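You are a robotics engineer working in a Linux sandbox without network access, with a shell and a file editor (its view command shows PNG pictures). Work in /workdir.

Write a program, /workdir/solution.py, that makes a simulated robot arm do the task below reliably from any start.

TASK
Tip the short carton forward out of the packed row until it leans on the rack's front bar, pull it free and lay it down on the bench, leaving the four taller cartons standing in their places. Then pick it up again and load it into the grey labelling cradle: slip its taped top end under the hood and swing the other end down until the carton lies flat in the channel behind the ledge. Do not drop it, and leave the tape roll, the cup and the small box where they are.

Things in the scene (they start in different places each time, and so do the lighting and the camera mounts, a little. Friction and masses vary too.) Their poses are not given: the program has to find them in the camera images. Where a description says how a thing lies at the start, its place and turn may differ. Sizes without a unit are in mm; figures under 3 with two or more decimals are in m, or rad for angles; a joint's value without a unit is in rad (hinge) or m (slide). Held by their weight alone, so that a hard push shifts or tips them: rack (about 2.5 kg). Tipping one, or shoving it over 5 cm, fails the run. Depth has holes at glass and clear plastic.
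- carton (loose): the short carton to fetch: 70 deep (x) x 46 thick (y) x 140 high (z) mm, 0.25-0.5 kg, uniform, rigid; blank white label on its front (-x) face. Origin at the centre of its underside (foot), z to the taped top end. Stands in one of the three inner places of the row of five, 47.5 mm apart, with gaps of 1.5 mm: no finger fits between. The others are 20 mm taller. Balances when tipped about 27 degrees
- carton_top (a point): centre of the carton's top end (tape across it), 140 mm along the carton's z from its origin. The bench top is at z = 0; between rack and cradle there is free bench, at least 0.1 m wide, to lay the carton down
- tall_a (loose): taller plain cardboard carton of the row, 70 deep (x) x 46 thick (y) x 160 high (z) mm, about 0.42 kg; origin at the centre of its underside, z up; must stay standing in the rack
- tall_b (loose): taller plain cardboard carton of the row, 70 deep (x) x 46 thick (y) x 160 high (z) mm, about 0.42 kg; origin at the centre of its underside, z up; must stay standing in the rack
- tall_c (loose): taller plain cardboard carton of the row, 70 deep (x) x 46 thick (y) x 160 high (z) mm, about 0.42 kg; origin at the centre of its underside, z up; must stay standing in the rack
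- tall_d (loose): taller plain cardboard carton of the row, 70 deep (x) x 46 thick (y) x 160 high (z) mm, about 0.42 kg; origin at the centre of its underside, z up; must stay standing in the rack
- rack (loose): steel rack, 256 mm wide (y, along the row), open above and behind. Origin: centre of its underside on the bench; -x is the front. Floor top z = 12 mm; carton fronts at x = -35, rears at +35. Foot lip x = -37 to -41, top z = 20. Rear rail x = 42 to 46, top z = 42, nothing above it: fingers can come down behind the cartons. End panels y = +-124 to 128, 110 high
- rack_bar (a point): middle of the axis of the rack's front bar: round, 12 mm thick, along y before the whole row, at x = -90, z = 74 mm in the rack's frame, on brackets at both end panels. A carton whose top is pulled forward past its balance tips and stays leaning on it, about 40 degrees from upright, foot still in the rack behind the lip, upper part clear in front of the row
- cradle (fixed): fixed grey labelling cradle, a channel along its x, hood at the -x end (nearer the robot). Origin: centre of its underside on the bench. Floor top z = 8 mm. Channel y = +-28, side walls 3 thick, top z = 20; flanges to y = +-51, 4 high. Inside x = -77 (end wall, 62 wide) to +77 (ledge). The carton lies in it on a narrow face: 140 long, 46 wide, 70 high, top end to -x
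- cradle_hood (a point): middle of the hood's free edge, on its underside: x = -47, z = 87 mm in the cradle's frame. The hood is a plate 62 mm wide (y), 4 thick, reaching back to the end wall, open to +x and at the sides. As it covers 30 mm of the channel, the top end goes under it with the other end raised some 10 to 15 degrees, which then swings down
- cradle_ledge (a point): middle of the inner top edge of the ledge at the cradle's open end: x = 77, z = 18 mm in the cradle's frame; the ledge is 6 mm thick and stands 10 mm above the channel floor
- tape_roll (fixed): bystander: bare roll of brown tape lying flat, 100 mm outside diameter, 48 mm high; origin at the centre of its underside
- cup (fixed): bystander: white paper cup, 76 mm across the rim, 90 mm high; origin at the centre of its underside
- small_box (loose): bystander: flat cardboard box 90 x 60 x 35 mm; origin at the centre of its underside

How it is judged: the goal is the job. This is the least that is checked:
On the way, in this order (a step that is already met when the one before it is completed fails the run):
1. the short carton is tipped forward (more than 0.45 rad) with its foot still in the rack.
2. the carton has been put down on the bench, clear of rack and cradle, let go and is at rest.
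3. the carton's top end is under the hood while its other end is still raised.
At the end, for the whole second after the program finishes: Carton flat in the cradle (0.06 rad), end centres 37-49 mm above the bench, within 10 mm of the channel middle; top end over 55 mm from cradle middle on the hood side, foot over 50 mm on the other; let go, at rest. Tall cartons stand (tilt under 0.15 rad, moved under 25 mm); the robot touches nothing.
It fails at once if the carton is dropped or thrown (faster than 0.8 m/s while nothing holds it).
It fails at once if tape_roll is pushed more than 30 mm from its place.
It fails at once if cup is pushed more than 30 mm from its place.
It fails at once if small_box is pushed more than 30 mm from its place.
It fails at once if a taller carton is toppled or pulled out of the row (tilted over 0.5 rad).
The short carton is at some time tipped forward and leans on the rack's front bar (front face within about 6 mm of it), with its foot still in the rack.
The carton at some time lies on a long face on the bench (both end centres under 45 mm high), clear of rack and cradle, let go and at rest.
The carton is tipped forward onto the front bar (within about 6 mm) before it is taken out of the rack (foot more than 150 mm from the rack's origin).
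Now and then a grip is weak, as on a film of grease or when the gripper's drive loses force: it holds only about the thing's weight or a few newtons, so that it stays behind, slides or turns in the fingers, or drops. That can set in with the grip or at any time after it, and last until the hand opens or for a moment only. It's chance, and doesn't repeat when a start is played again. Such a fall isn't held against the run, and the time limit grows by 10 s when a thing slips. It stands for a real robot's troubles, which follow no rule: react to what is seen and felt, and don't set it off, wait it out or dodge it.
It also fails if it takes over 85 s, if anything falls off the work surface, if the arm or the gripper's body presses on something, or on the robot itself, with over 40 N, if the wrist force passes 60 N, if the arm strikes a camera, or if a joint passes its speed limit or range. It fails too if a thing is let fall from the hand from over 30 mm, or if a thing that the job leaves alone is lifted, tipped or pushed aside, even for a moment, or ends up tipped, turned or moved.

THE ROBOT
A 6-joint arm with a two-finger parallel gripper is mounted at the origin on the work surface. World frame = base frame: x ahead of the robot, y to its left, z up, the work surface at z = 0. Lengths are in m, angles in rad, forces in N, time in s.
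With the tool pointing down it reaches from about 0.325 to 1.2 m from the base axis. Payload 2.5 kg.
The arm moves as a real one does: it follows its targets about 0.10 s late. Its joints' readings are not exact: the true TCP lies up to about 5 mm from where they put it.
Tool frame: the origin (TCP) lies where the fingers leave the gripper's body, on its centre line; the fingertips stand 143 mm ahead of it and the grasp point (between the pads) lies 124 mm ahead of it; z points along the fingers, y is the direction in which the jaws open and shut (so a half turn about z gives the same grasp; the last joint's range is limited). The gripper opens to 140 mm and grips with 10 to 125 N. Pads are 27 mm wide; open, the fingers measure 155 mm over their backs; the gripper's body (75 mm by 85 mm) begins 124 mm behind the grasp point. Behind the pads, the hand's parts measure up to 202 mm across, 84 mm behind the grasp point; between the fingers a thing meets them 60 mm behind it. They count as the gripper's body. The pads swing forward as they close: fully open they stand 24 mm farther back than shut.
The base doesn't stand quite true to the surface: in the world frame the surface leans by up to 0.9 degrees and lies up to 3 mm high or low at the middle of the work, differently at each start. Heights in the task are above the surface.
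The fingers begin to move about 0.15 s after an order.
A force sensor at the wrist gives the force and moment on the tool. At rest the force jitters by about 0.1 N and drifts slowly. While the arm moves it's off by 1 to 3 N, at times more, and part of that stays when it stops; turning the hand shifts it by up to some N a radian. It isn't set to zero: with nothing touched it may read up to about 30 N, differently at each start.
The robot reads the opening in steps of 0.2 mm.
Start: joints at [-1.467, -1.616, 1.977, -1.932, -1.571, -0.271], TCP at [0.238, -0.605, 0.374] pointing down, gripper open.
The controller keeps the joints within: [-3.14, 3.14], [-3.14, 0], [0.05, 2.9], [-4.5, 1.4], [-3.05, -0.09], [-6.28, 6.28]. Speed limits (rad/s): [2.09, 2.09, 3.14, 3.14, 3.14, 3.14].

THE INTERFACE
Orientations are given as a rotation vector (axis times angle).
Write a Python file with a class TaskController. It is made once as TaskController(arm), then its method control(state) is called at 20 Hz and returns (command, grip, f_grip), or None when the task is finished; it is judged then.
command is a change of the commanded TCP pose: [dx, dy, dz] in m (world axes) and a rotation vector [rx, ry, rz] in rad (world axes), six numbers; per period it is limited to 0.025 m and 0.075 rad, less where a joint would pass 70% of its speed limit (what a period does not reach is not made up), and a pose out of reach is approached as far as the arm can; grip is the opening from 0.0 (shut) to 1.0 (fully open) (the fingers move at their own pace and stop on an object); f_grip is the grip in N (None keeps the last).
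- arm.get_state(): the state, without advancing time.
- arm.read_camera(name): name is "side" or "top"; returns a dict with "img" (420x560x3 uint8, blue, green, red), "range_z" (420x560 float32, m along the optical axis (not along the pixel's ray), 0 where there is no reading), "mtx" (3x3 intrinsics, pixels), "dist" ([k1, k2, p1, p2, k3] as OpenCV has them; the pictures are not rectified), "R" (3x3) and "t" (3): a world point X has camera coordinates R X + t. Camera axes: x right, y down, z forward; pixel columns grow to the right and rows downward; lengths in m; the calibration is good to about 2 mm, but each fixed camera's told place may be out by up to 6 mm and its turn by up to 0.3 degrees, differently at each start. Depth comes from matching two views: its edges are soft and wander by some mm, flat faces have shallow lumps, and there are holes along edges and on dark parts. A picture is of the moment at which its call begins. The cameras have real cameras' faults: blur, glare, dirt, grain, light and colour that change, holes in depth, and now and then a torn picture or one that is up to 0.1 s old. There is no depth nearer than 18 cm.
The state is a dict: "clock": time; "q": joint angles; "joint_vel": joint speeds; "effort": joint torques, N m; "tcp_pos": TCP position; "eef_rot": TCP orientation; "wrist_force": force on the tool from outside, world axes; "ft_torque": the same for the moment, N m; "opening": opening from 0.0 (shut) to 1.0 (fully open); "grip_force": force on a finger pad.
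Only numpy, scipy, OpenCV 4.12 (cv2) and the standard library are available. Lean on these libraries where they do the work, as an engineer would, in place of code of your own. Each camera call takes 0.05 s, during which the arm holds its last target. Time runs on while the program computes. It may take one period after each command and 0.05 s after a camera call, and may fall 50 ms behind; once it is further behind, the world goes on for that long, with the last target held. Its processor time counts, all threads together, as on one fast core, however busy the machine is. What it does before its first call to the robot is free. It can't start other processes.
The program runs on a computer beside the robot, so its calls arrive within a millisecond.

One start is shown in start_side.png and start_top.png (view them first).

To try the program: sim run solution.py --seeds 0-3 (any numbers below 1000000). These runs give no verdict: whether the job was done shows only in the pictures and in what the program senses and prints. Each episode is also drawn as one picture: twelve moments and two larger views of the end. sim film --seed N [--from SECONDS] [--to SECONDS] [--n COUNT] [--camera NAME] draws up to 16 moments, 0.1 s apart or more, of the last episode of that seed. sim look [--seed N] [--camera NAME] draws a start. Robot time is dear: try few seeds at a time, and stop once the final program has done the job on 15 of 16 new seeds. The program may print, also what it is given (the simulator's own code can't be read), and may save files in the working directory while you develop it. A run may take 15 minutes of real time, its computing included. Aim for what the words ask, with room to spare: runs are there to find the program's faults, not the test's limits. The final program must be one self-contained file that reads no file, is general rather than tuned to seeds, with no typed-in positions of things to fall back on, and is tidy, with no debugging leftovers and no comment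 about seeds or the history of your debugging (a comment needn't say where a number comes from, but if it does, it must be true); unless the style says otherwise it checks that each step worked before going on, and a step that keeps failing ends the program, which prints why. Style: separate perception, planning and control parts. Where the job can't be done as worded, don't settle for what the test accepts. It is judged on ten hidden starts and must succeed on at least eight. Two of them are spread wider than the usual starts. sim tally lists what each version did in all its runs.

View /workdir/start_side.png

View /workdir/start_top.png

```bash
cd /workdir; ls -la; sim --help; sim run --help; sim look --help; sim film --help; nproc; python3 -c "import numpy,scipy,cv2;print(numpy.__version__,scipy.__version__,cv2.__version__)"; python3 -c "import matplotlib"
```

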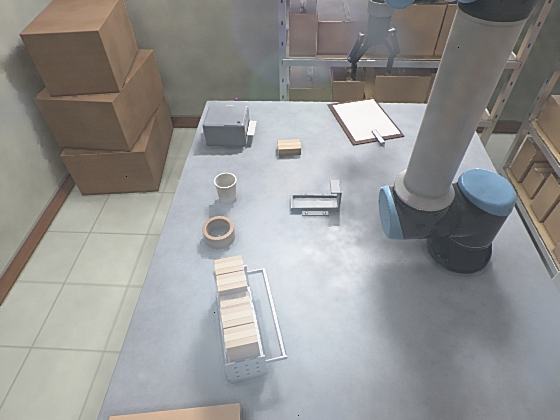

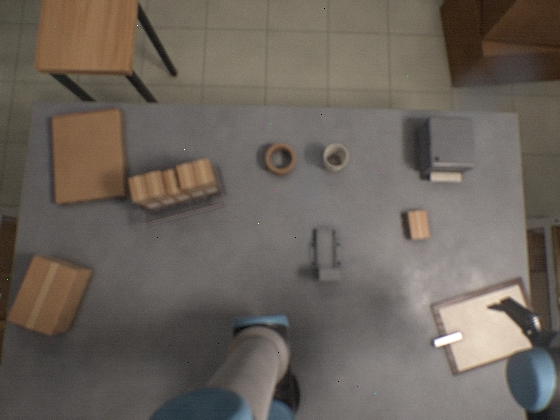

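```text
total 648
drwxr-xr-x  3 agent agent   4096 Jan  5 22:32 .
drwxr-xr-x 23 root  root    4096 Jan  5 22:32 ..
drwxr-xr-x  2 agent agent   4096 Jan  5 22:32 pics
-rw-r--r--  1 agent agent 297731 Jan  1  1970 start_side.png
-rw-r--r--  1 agent agent 348487 Jan  1  1970 start_top.png
usage: sim [-h] {run,look,film,tally} ...

positional arguments:
  {run,look,film,tally}

options:
  -h, --help            show this help message and exit
usage: sim run [-h] [--seeds SEEDS] [--film] program

positional arguments:
  program

options:
  -h, --help     show this help message and exit
  --seeds SEEDS
  --film
usage: sim look [-h] [--seed SEED] [--camera CAMERA]

options:
  -h, --help       show this help message and exit
  --seed SEED
  --camera CAMERA
usage: sim film [-h] [--seed SEED] [--from START] [--to STOP] [--n N]
                [--camera CAMERA]

options:
  -h, --help       show this help message and exit
  --seed SEED
  --from START
  --to STOP
  --n N
  --camera CAMERA
4
2.3.5 1.16.1 4.12.0
Traceback (most recent call last):
  File "<string>", line 1, in <module>
    import matplotlib
ModuleNotFoundError: No module named 'matplotlib'
```

```bash
cd /workdir; mkdir -p data; cat > grab.py <<'E'
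import numpy as np, pickle, os, time
class TaskController:
    def __init__(s, arm): s.arm=arm
    def control(s, st):
        d={'st':st,'top':[],'side':[]}
        for i in range(6):
            for c in ('top','side'): d[c].append(s.arm.read_camera(c))
        key="%.5f"%d['top'][0]['t'][0]
        pickle.dump(d,open('data/g_%s.pkl'%key,'wb'))
        print(key, st, s.arm.get_state()['clock'])
        for c in ('top','side'):
            f=d[c][0]; print(c,f['mtx'].ravel(),f['dist'],-f['R'].T@f['t'],f['R'][2])
        return None
E
sim run grab.py --seeds 0-7; ls pics data; sim tally
```

```text
seed 0: ran (1.9 s)
  peaks (forces smoothed over 0.04 s; joint_speed as a share of its limit): {'wrist_N': 0.07, 'joint_speed': 0.0}
  printed:
    -0.04737 {'clock': 0.0, 'q': array([-1.46700093, -1.61630035,  1.97740191, -1.93189962, -1.57079922,
           -0.27100272]), 'joint_vel': array([ 0.00037791, -0.00029241, -0.00113065,  0.00031585, -0.00107553,
           -0.00010408]), 'effort': array([-2.88361720e-01, -3.95164190e+01, -4.47551213e+01, -4.26775981e+00,
            4.27547276e-03,  2.50683279e-03]), 'tcp_pos': array([ 0.23795241, -0.60489265,  0.37431254]), 'eef_rot': array([ 2.59640982e+00, -1.76868325e+00, -1.70853747e-06]), 'wrist_force': array([  5.64878825,  10.97609839, -18.39256343]), 'ft_torque': array([ 0.35218671, -0.01523552,  0.09967555]), 'grip_force': 0.0, 'opening': 1.0004785714285713} 0.6
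    top [377.475        0.         287.94083333   0.         377.06666667
     210.025        0.           0.           1.        ] [-5.457e-02  6.415e-02  2.800e-04 -1.000e-05 -2.073e-02] [ 0.40824286 -0.05840272  1.24280056] [ 0.15085735  0.00529083 -0.98854138]
    side [379.5575    0.      279.01875   0.      379.12    208.52      0.
       0.        1.     ] [-0.05472  0.0615   0.0004   0.00075 -0.02051] [0.51797747 0.72302109 0.94935809] [ 0.0552227  -0.67759445 -0.73335954]
seed 1: ran (1.9 s)
  peaks (forces smoothed over 0.04 s; joint_speed as a share of its limit): {'wrist_N': 0.03, 'joint_speed': 0.0}
  printed:
    -0.02468 {'clock': 0.0, 'q': array([-1.46699976, -1.61629921,  1.97739999, -1.93190084, -1.57079907,
           -0.27099932]), 'joint_vel': array([-7.95973487e-05,  1.73268929e-04,  1.40621252e-04, -4.76950815e-04,
            1.93655603e-03,  4.49677640e-04]), 'effort': array([ 5.04765696e-01, -4.01519159e+01, -4.46082869e+01, -4.24780523e+00,
            4.17347364e-02,  5.63482991e-03]), 'tcp_pos': array([ 0.23795328, -0.60489366,  0.37431323]), 'eef_rot': array([ 2.59640666e+00, -1.76868534e+00,  4.97953474e-07]), 'wrist_force': array([  1.66743471, -10.37889871,  -4.74047955]), 'ft_torque': array([0.02973676, 0.00169036, 0.01523675]), 'grip_force': 0.0, 'opening': 1.0004785714285713} 0.6
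    top [377.475        0.         287.94083333   0.         377.06666667
     210.025        0.           0.           1.        ] [-5.457e-02  6.415e-02  2.800e-04 -1.000e-05 -2.073e-02] [ 0.40609944 -0.03641575  1.26329184] [ 1.47524039e-01 -1.18200049e-04 -9.89058463e-01]
    side [379.5575    0.      279.01875   0.      379.12    208.52      0.
       0.        1.     ] [-0.05472  0.0615   0.0004   0.00075 -0.02051] [0.52915884 0.74603435 0.95452199] [ 0.04306431 -0.6798314  -0.73210296]
seed 2: ran (1.9 s)
  peaks (forces smoothed over 0.04 s; joint_speed as a share of its limit): {'wrist_N': 0.04, 'joint_speed': 0.0}
  printed:
    -0.06072 {'clock': 0.0, 'q': array([-1.46699809, -1.61629913,  1.97740091, -1.93189968, -1.5708004 ,
           -0.27099838]), 'joint_vel': array([-0.00045489, -0.00054721,  0.000865  ,  0.00017314,  0.00119435,
           -0.00043856]), 'effort': array([-4.71049702e-01, -3.93880883e+01, -4.47855163e+01, -4.27216287e+00,
           -2.47096330e-03, -4.27335914e-03]), 'tcp_pos': array([ 0.23795394, -0.60489267,  0.37431244]), 'eef_rot': array([ 2.59640796e+00, -1.76868483e+00, -3.28607206e-06]), 'wrist_force': array([ -0.42128025,  -4.02483903, -15.76139702]), 'ft_torque': array([ 0.09881664, -0.23518382,  0.05825057]), 'grip_force': 0.0, 'opening': 1.0004785714285713} 0.6
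    top [377.475        0.         287.94083333   0.         377.06666667
     210.025        0.           0.           1.        ] [-5.457e-02  6.415e-02  2.800e-04 -1.000e-05 -2.073e-02] [ 0.39850323 -0.03367476  1.26564234] [ 0.15789011 -0.01435642 -0.98735232]
    side [379.5575    0.      279.01875   0.      379.12    208.52      0.
       0.        1.     ] [-0.05472  0.0615   0.0004   0.00075 -0.02051] [0.51099111 0.73898168 0.98384523] [ 0.07228709 -0.66989352 -0.7389298 ]
seed 3: ran (1.9 s)
  peaks (forces smoothed over 0.04 s; joint_speed as a share of its limit): {'wrist_N': 0.03, 'joint_speed': 0.0}
  printed:
    -0.03786 {'clock': 0.0, 'q': array([-1.46699937, -1.61629944,  1.97739959, -1.93189976, -1.57079734,
           -0.271     ]), 'joint_vel': array([-4.50470694e-04,  4.64781287e-04,  6.02709416e-04, -9.40662511e-05,
            8.15672131e-04, -6.96384428e-04]), 'effort': array([-6.94597134e-01, -3.99779355e+01, -4.46540845e+01, -4.24761655e+00,
           -2.69404548e-02, -9.25572780e-04]), 'tcp_pos': array([ 0.23795388, -0.60489341,  0.3743135 ]), 'eef_rot': array([ 2.59640881e+00, -1.76868476e+00,  2.10787650e-06]), 'wrist_force': array([ 5.15495632, -0.06664804,  0.39171493]), 'ft_torque': array([-0.00850285, -0.0660535 ,  0.04480349]), 'grip_force': 0.0, 'opening': 1.0004785714285713} 0.6
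    top [377.475        0.         287.94083333   0.         377.06666667
     210.025        0.           0.           1.        ] [-5.457e-02  6.415e-02  2.800e-04 -1.000e-05 -2.073e-02] [ 0.39604013 -0.04275907  1.26261862] [ 0.13992833  0.01437339 -0.9900573 ]
    side [379.5575    0.      279.01875   0.      379.12    208.52      0.
       0.        1.     ] [-0.05472  0.0615   0.0004   0.00075 -0.02051] [0.48326824 0.75071257 0.94080631] [ 0.07079401 -0.70168618 -0.7089603 ]
seed 4: ran (1.9 s)
  peaks (forces smoothed over 0.04 s; joint_speed as a share of its limit): {'wrist_N': 0.04, 'joint_speed': 0.0}
  printed:
    -0.03765 {'clock': 0.0, 'q': array([-1.46699951, -1.61629915,  1.97740048, -1.93189874, -1.57079885,
           -0.27099984]), 'joint_vel': array([-7.25260706e-06,  2.26788920e-05,  4.93033568e-04, -4.95271267e-04,
            1.18426212e-03,  3.71778209e-05]), 'effort': array([ 4.37950917e-01, -4.03360974e+01, -4.45766240e+01, -4.24163935e+00,
            2.20369412e-02, -3.20206674e-03]), 'tcp_pos': array([ 0.23795341, -0.60489295,  0.37431261]), 'eef_rot': array([ 2.59640914e+00, -1.76868556e+00, -1.93284516e-06]), 'wrist_force': array([-12.7774479 ,  -1.02690681,  -3.88899769]), 'ft_torque': array([-0.05574627,  0.34932079,  0.10012296]), 'grip_force': 0.0, 'opening': 1.0004785714285713} 0.6
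    top [377.475        0.         287.94083333   0.         377.06666667
     210.025        0.           0.           1.        ] [-5.457e-02  6.415e-02  2.800e-04 -1.000e-05 -2.073e-02] [ 0.40264136 -0.04720307  1.26920357] [ 0.1529952   0.01292292 -0.98814243]
    side [379.5575    0.      279.01875   0.      379.12    208.52      0.
       0.        1.     ] [-0.05472  0.0615   0.0004   0.00075 -0.02051] [0.54148866 0.72067505 0.97051517] [ 0.01504895 -0.67527589 -0.73741169]
seed 5: ran (1.9 s)
  peaks (forces smoothed over 0.04 s; joint_speed as a share of its limit): {'wrist_N': 0.03, 'joint_speed': 0.0}
  printed:
    -0.04022 {'clock': 0.0, 'q': array([-1.46699928, -1.6163005 ,  1.97740019, -1.9319018 , -1.5707984 ,
           -0.27100172]), 'joint_vel': array([ 9.75031053e-05,  7.56304203e-04, -5.27328240e-04, -6.62286210e-04,
            8.99696166e-05, -1.38421094e-04]), 'effort': array([-4.52233305e-01, -3.91811592e+01, -4.48425249e+01, -4.27350942e+00,
           -3.31464054e-03,  2.79534302e-03]), 'tcp_pos': array([ 0.2379537 , -0.6048934 ,  0.37431402]), 'eef_rot': array([ 2.59640826e+00, -1.76868096e+00,  3.38150403e-06]), 'wrist_force': array([  2.56124517, -12.92811697,  -2.50992436]), 'ft_torque': array([-0.88277922, -0.10216254, -0.38049829]), 'grip_force': 0.0, 'opening': 1.0004785714285713} 0.6
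    top [377.475        0.         287.94083333   0.         377.06666667
     210.025        0.           0.           1.        ] [-5.457e-02  6.415e-02  2.800e-04 -1.000e-05 -2.073e-02] [ 0.40071536 -0.04174712  1.25157269] [ 0.14648393 -0.0062569  -0.98919326]
    side [379.5575    0.      279.01875   0.      379.12    208.52      0.
       0.        1.     ] [-0.05472  0.0615   0.0004   0.00075 -0.02051] [0.50059526 0.72950586 0.96928398] [ 0.06317036 -0.67913871 -0.73128661]
seed 6: ran (1.9 s)
  peaks (forces smoothed over 0.04 s; joint_speed as a share of its limit): {'wrist_N': 0.05, 'joint_speed': 0.0}
  printed:
    -0.06108 {'clock': 0.0, 'q': array([-1.4670012 , -1.61630071,  1.97740001, -1.93190037, -1.57080082,
           -0.27099869]), 'joint_vel': array([-0.00030141,  0.00064368,  0.00099561, -0.00091599,  0.00066186,
            0.00044645]), 'effort': array([ 3.06737660e-01, -3.99034846e+01, -4.46718877e+01, -4.24879210e+00,
            3.63025536e-02,  2.75824954e-03]), 'tcp_pos': array([ 0.23795199, -0.60489364,  0.3743141 ]), 'eef_rot': array([ 2.59640325e+00, -1.76868695e+00, -5.75771116e-07]), 'wrist_force': array([-5.7786956 , 14.56863666,  1.63160288]), 'ft_torque': array([ 0.44729139,  0.22144376, -0.4330758 ]), 'grip_force': 0.0, 'opening': 1.0004785714285713} 0.6
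    top [377.475        0.         287.94083333   0.         377.06666667
     210.025        0.           0.           1.        ] [-5.457e-02  6.415e-02  2.800e-04 -1.000e-05 -2.073e-02] [ 0.44097065 -0.05488769  1.25856999] [ 0.12451402  0.00109763 -0.99221724]
    side [379.5575    0.      279.01875   0.      379.12    208.52      0.
       0.        1.     ] [-0.05472  0.0615   0.0004   0.00075 -0.02051] [0.52810905 0.72898727 0.95847481] [ 0.03362822 -0.69083838 -0.72222675]
seed 7: ran (1.9 s)
  peaks (forces smoothed over 0.04 s; joint_speed as a share of its limit): {'wrist_N': 0.04, 'joint_speed': 0.0}
  printed:
    -0.04319 {'clock': 0.0, 'q': array([-1.46700072, -1.6162991 ,  1.97739986, -1.93190224, -1.57079866,
           -0.27100128]), 'joint_vel': array([-1.85701122e-04,  5.64806976e-05,  1.69747960e-04, -1.67327687e-04,
            8.08227444e-04, -2.08004557e-04]), 'effort': array([-6.99422509e-01, -3.92809733e+01, -4.48124577e+01, -4.26151339e+00,
           -1.77922411e-02, -8.26204681e-03]), 'tcp_pos': array([ 0.23795283, -0.60489425,  0.37431341]), 'eef_rot': array([ 2.59640687e+00, -1.76868357e+00,  2.42193184e-06]), 'wrist_force': array([  3.05435533, -10.23885689,   1.14793291]), 'ft_torque': array([-0.23704911, -0.0856337 , -0.10739985]), 'grip_force': 0.0, 'opening': 1.0004785714285713} 0.6
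    top [377.475        0.         287.94083333   0.         377.06666667
     210.025        0.           0.           1.        ] [-5.457e-02  6.415e-02  2.800e-04 -1.000e-05 -2.073e-02] [ 0.37846046 -0.06204932  1.24516771] [ 0.17045124  0.02885546 -0.98494352]
    side [379.5575    0.      279.01875   0.      379.12    208.52      0.
       0.        1.     ] [-0.05472  0.0615   0.0004   0.00075 -0.02051] [0.49250889 0.71489552 0.97083212] [ 0.06253491 -0.65233533 -0.75534628]
8 run
data:
g_-0.02468.pkl
g_-0.03765.pkl
g_-0.03786.pkl
g_-0.04022.pkl
g_-0.04319.pkl
g_-0.04737.pkl
g_-0.06072.pkl
g_-0.06108.pkl

pics:
version 1, grab.py: 8 runs, on seeds 0-7; peak wrist force 0 N, highest fall 0 mm, largest shift of a thing to be left alone 0 mm
The program as it stands hasn't run.
```

```bash
cd /workdir/data; i=0; for k in 0.04737 0.02468 0.06072 0.03786 0.03765 0.04022 0.06108 0.04319; do mv g_-$k.pkl s$i.pkl; i=$((i+1)); done; cd ..
cat > v.py <<'E'
import numpy as np, cv2, pickle
def load(i): return pickle.load(open(f'data/s{i}.pkl','rb'))
def cloud(fr):
    f=fr[0]; z=np.stack([g['range_z'] for g in fr]); z[z==0]=np.nan
    import warnings; warnings.simplefilter('ignore')
    z=np.nanmedian(z,0); img=np.median(np.stack([g['img'] for g in fr]),0).astype(np.uint8)
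    u,v=np.meshgrid(np.arange(560.),np.arange(420.))
    n=cv2.undistortPoints(np.dstack([u,v]).reshape(-1,1,2),f['mtx'],f['dist']).reshape(420,560,2)
    P=(np.dstack([n*z[...,None],z])-f['t'])@f['R']
    return P,img
def col(z,a,b):
    c=cv2.applyColorMap(np.clip((np.nan_to_num(z)-a)/(b-a)*255,0,255).astype(np.uint8),cv2.COLORMAP_TURBO); c[np.isnan(z)]=0; return c
if __name__=='__main__':
    for c in('top','side'):
        ims=[cloud(load(i)[c])[1] for i in range(8)]+[np.zeros((420,560,3),np.uint8)]
        cv2.imwrite(f'all_{c}.png',np.vstack([np.hstack(ims[k:k+3]) for k in(0,3,6)]))
    d=load(0); rows=[]
    for c in('top','side'):
        P,img=cloud(d[c]);P1,_=cloud(d[c][:1])
        rows.append(np.hstack([col(P1[...,2],-.02,.18),col(P[...,2],-.02,.18),col(P[...,2],-.02,.02)]))
    cv2.imwrite('d.png',np.vstack(rows))
E
python3 v.py
```

View /workdir/all_top.png

View /workdir/all_side.png

View /workdir/d.png

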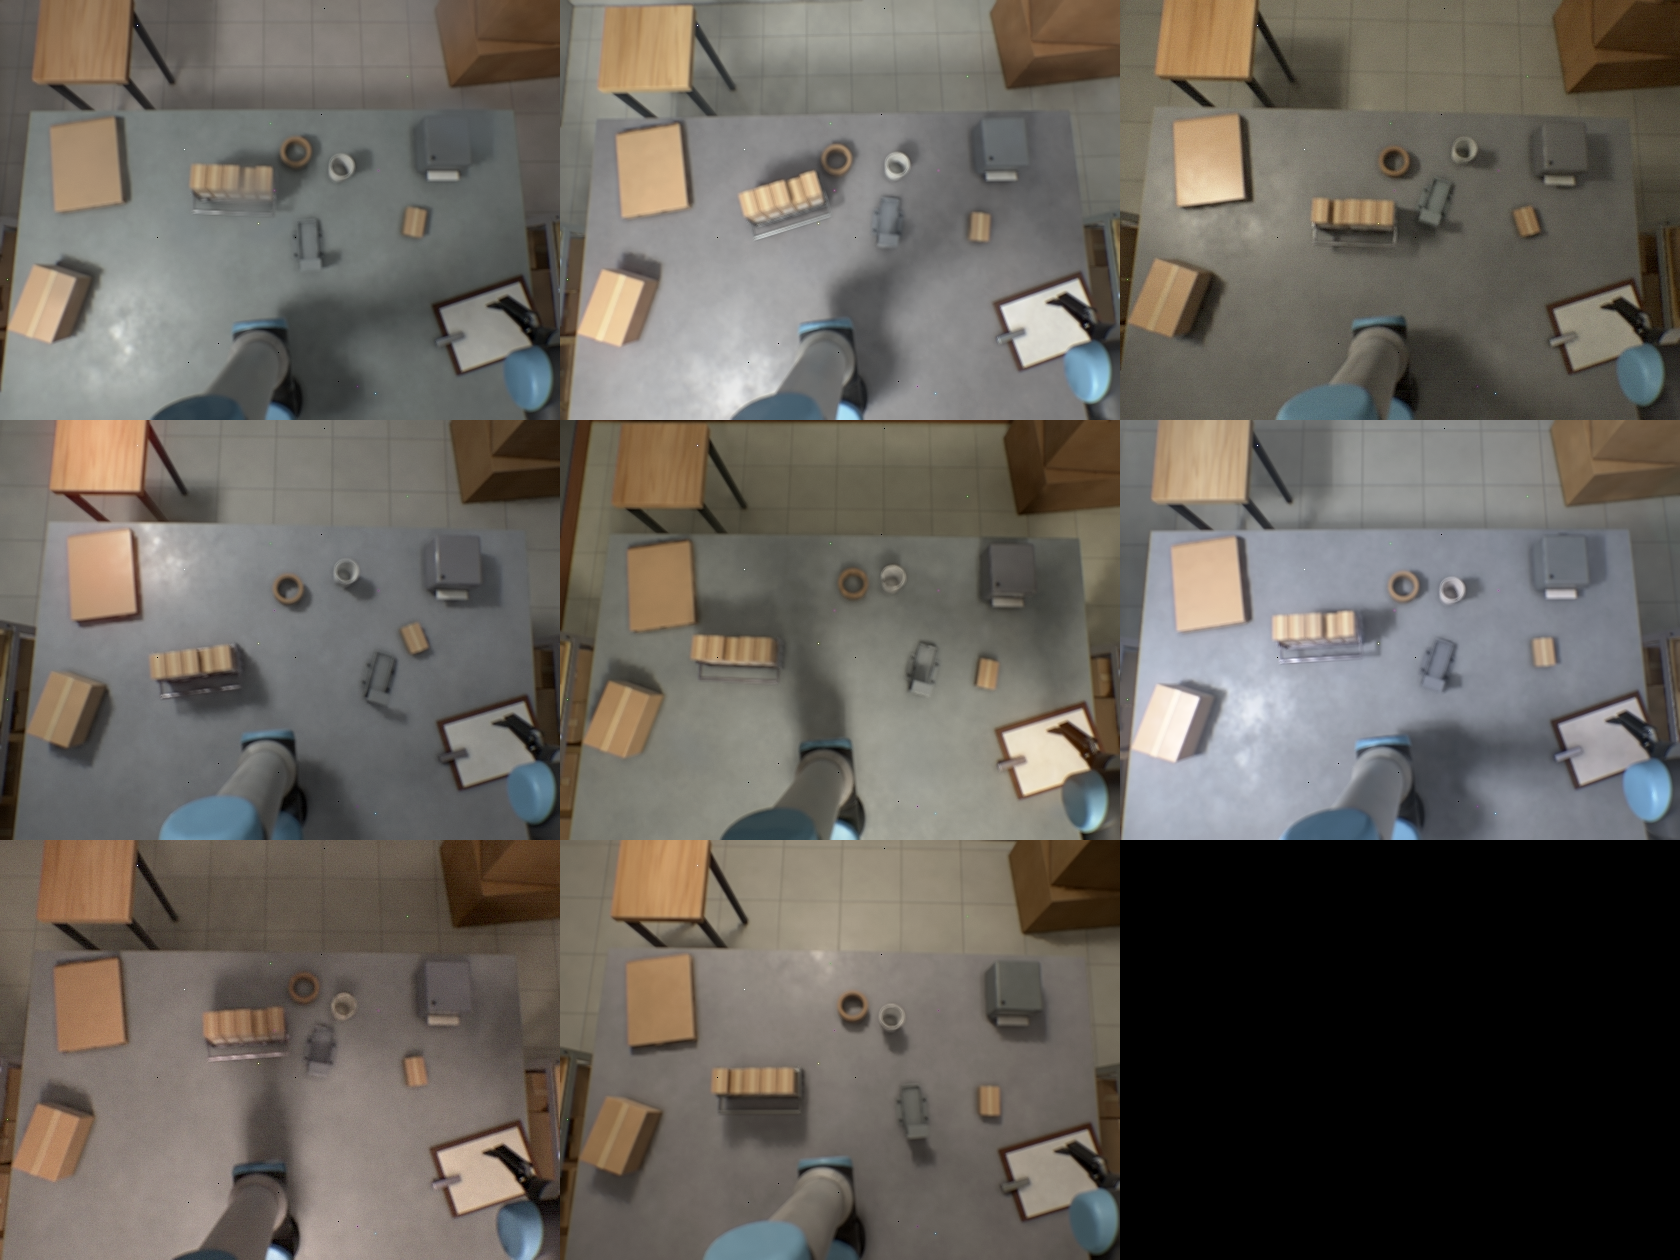

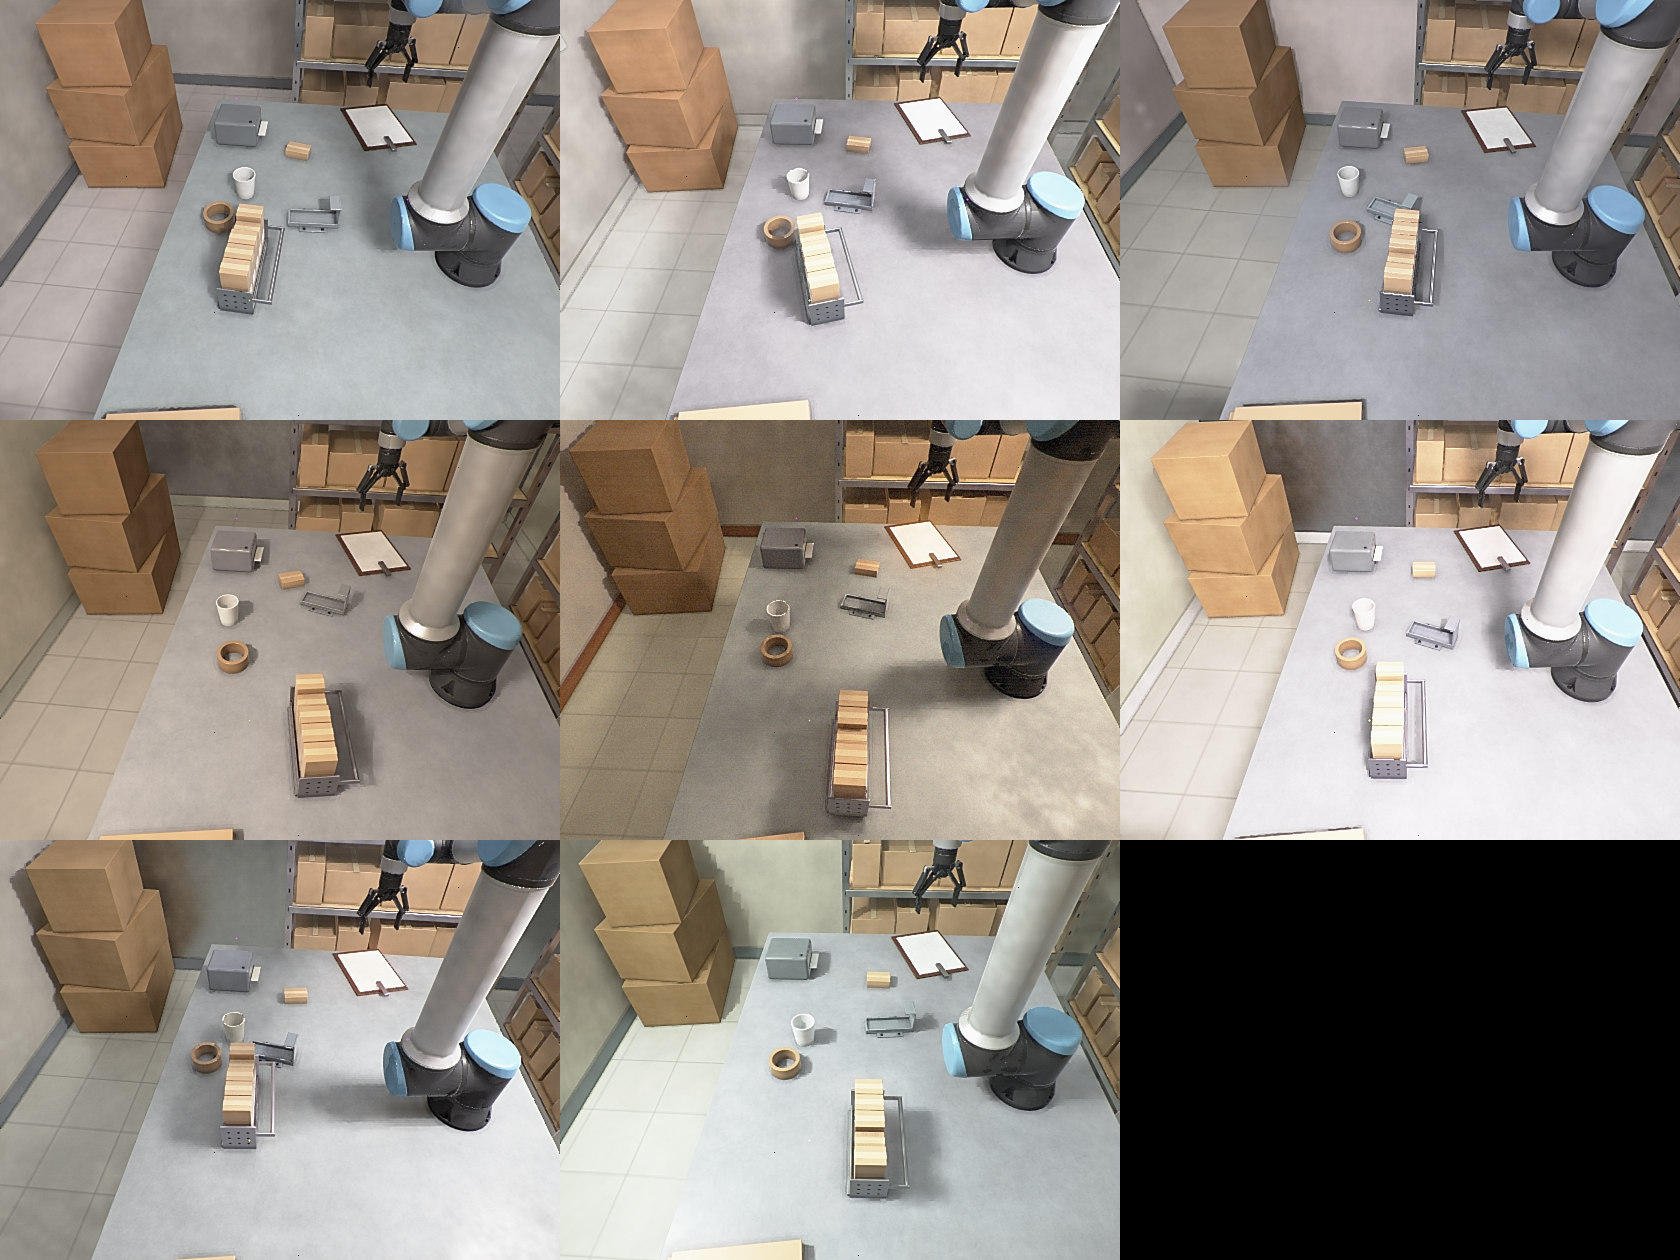

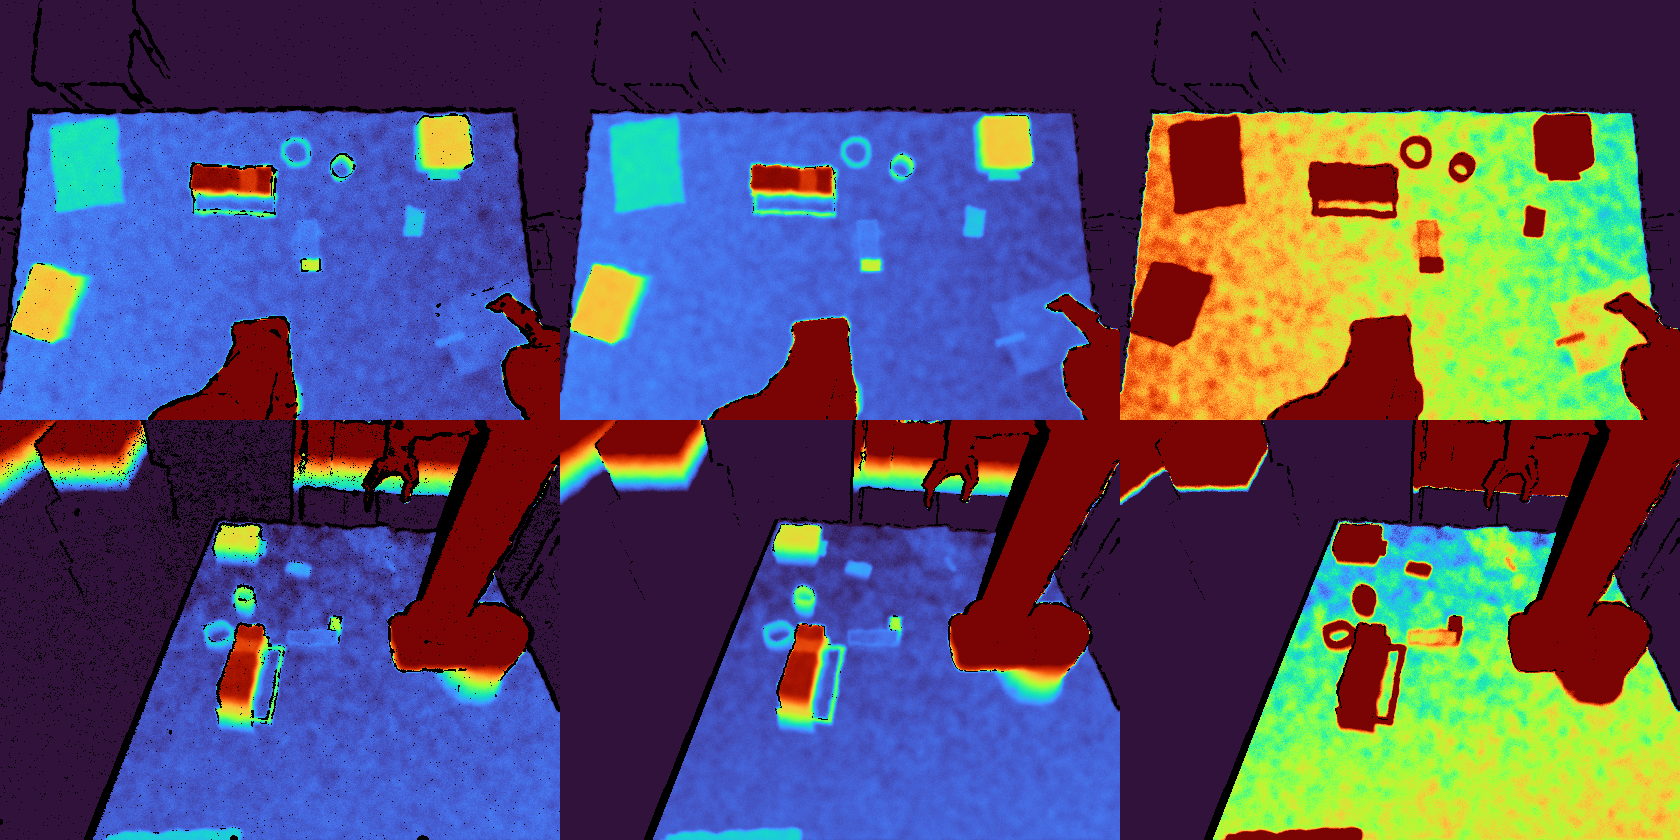

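```bash
cd /workdir; cat > z.py <<'E'
from v import *
rows=[]
for i,(ct,cs) in {0:((308,243),(315,213)),2:((315,203),(275,207)),3:((380,258),(325,180)),4:((363,248),(305,183))}.items():
    d=load(i); r=[]
    for c,(u,v) in (('top',ct),('side',cs)):
        P,img=cloud(d[c]); s=np.s_[v-35:v+35,u-35:u+35]
        im=cv2.normalize(img[s],None,0,255,cv2.NORM_MINMAX)
        r+= [cv2.resize(im,None,fx=6,fy=6,interpolation=cv2.INTER_CUBIC),cv2.resize(col(P[s][...,2],-.015,.04),None,fx=6,fy=6,interpolation=0)]
    rows.append(np.hstack(r))
cv2.imwrite('z.png',np.vstack(rows))
E
python3 z.py; ls pics; sim look --seed 2; ls pics
```

View /workdir/z.png

```text
picture: /workdir/pics/look_1.png
look_1.png
```

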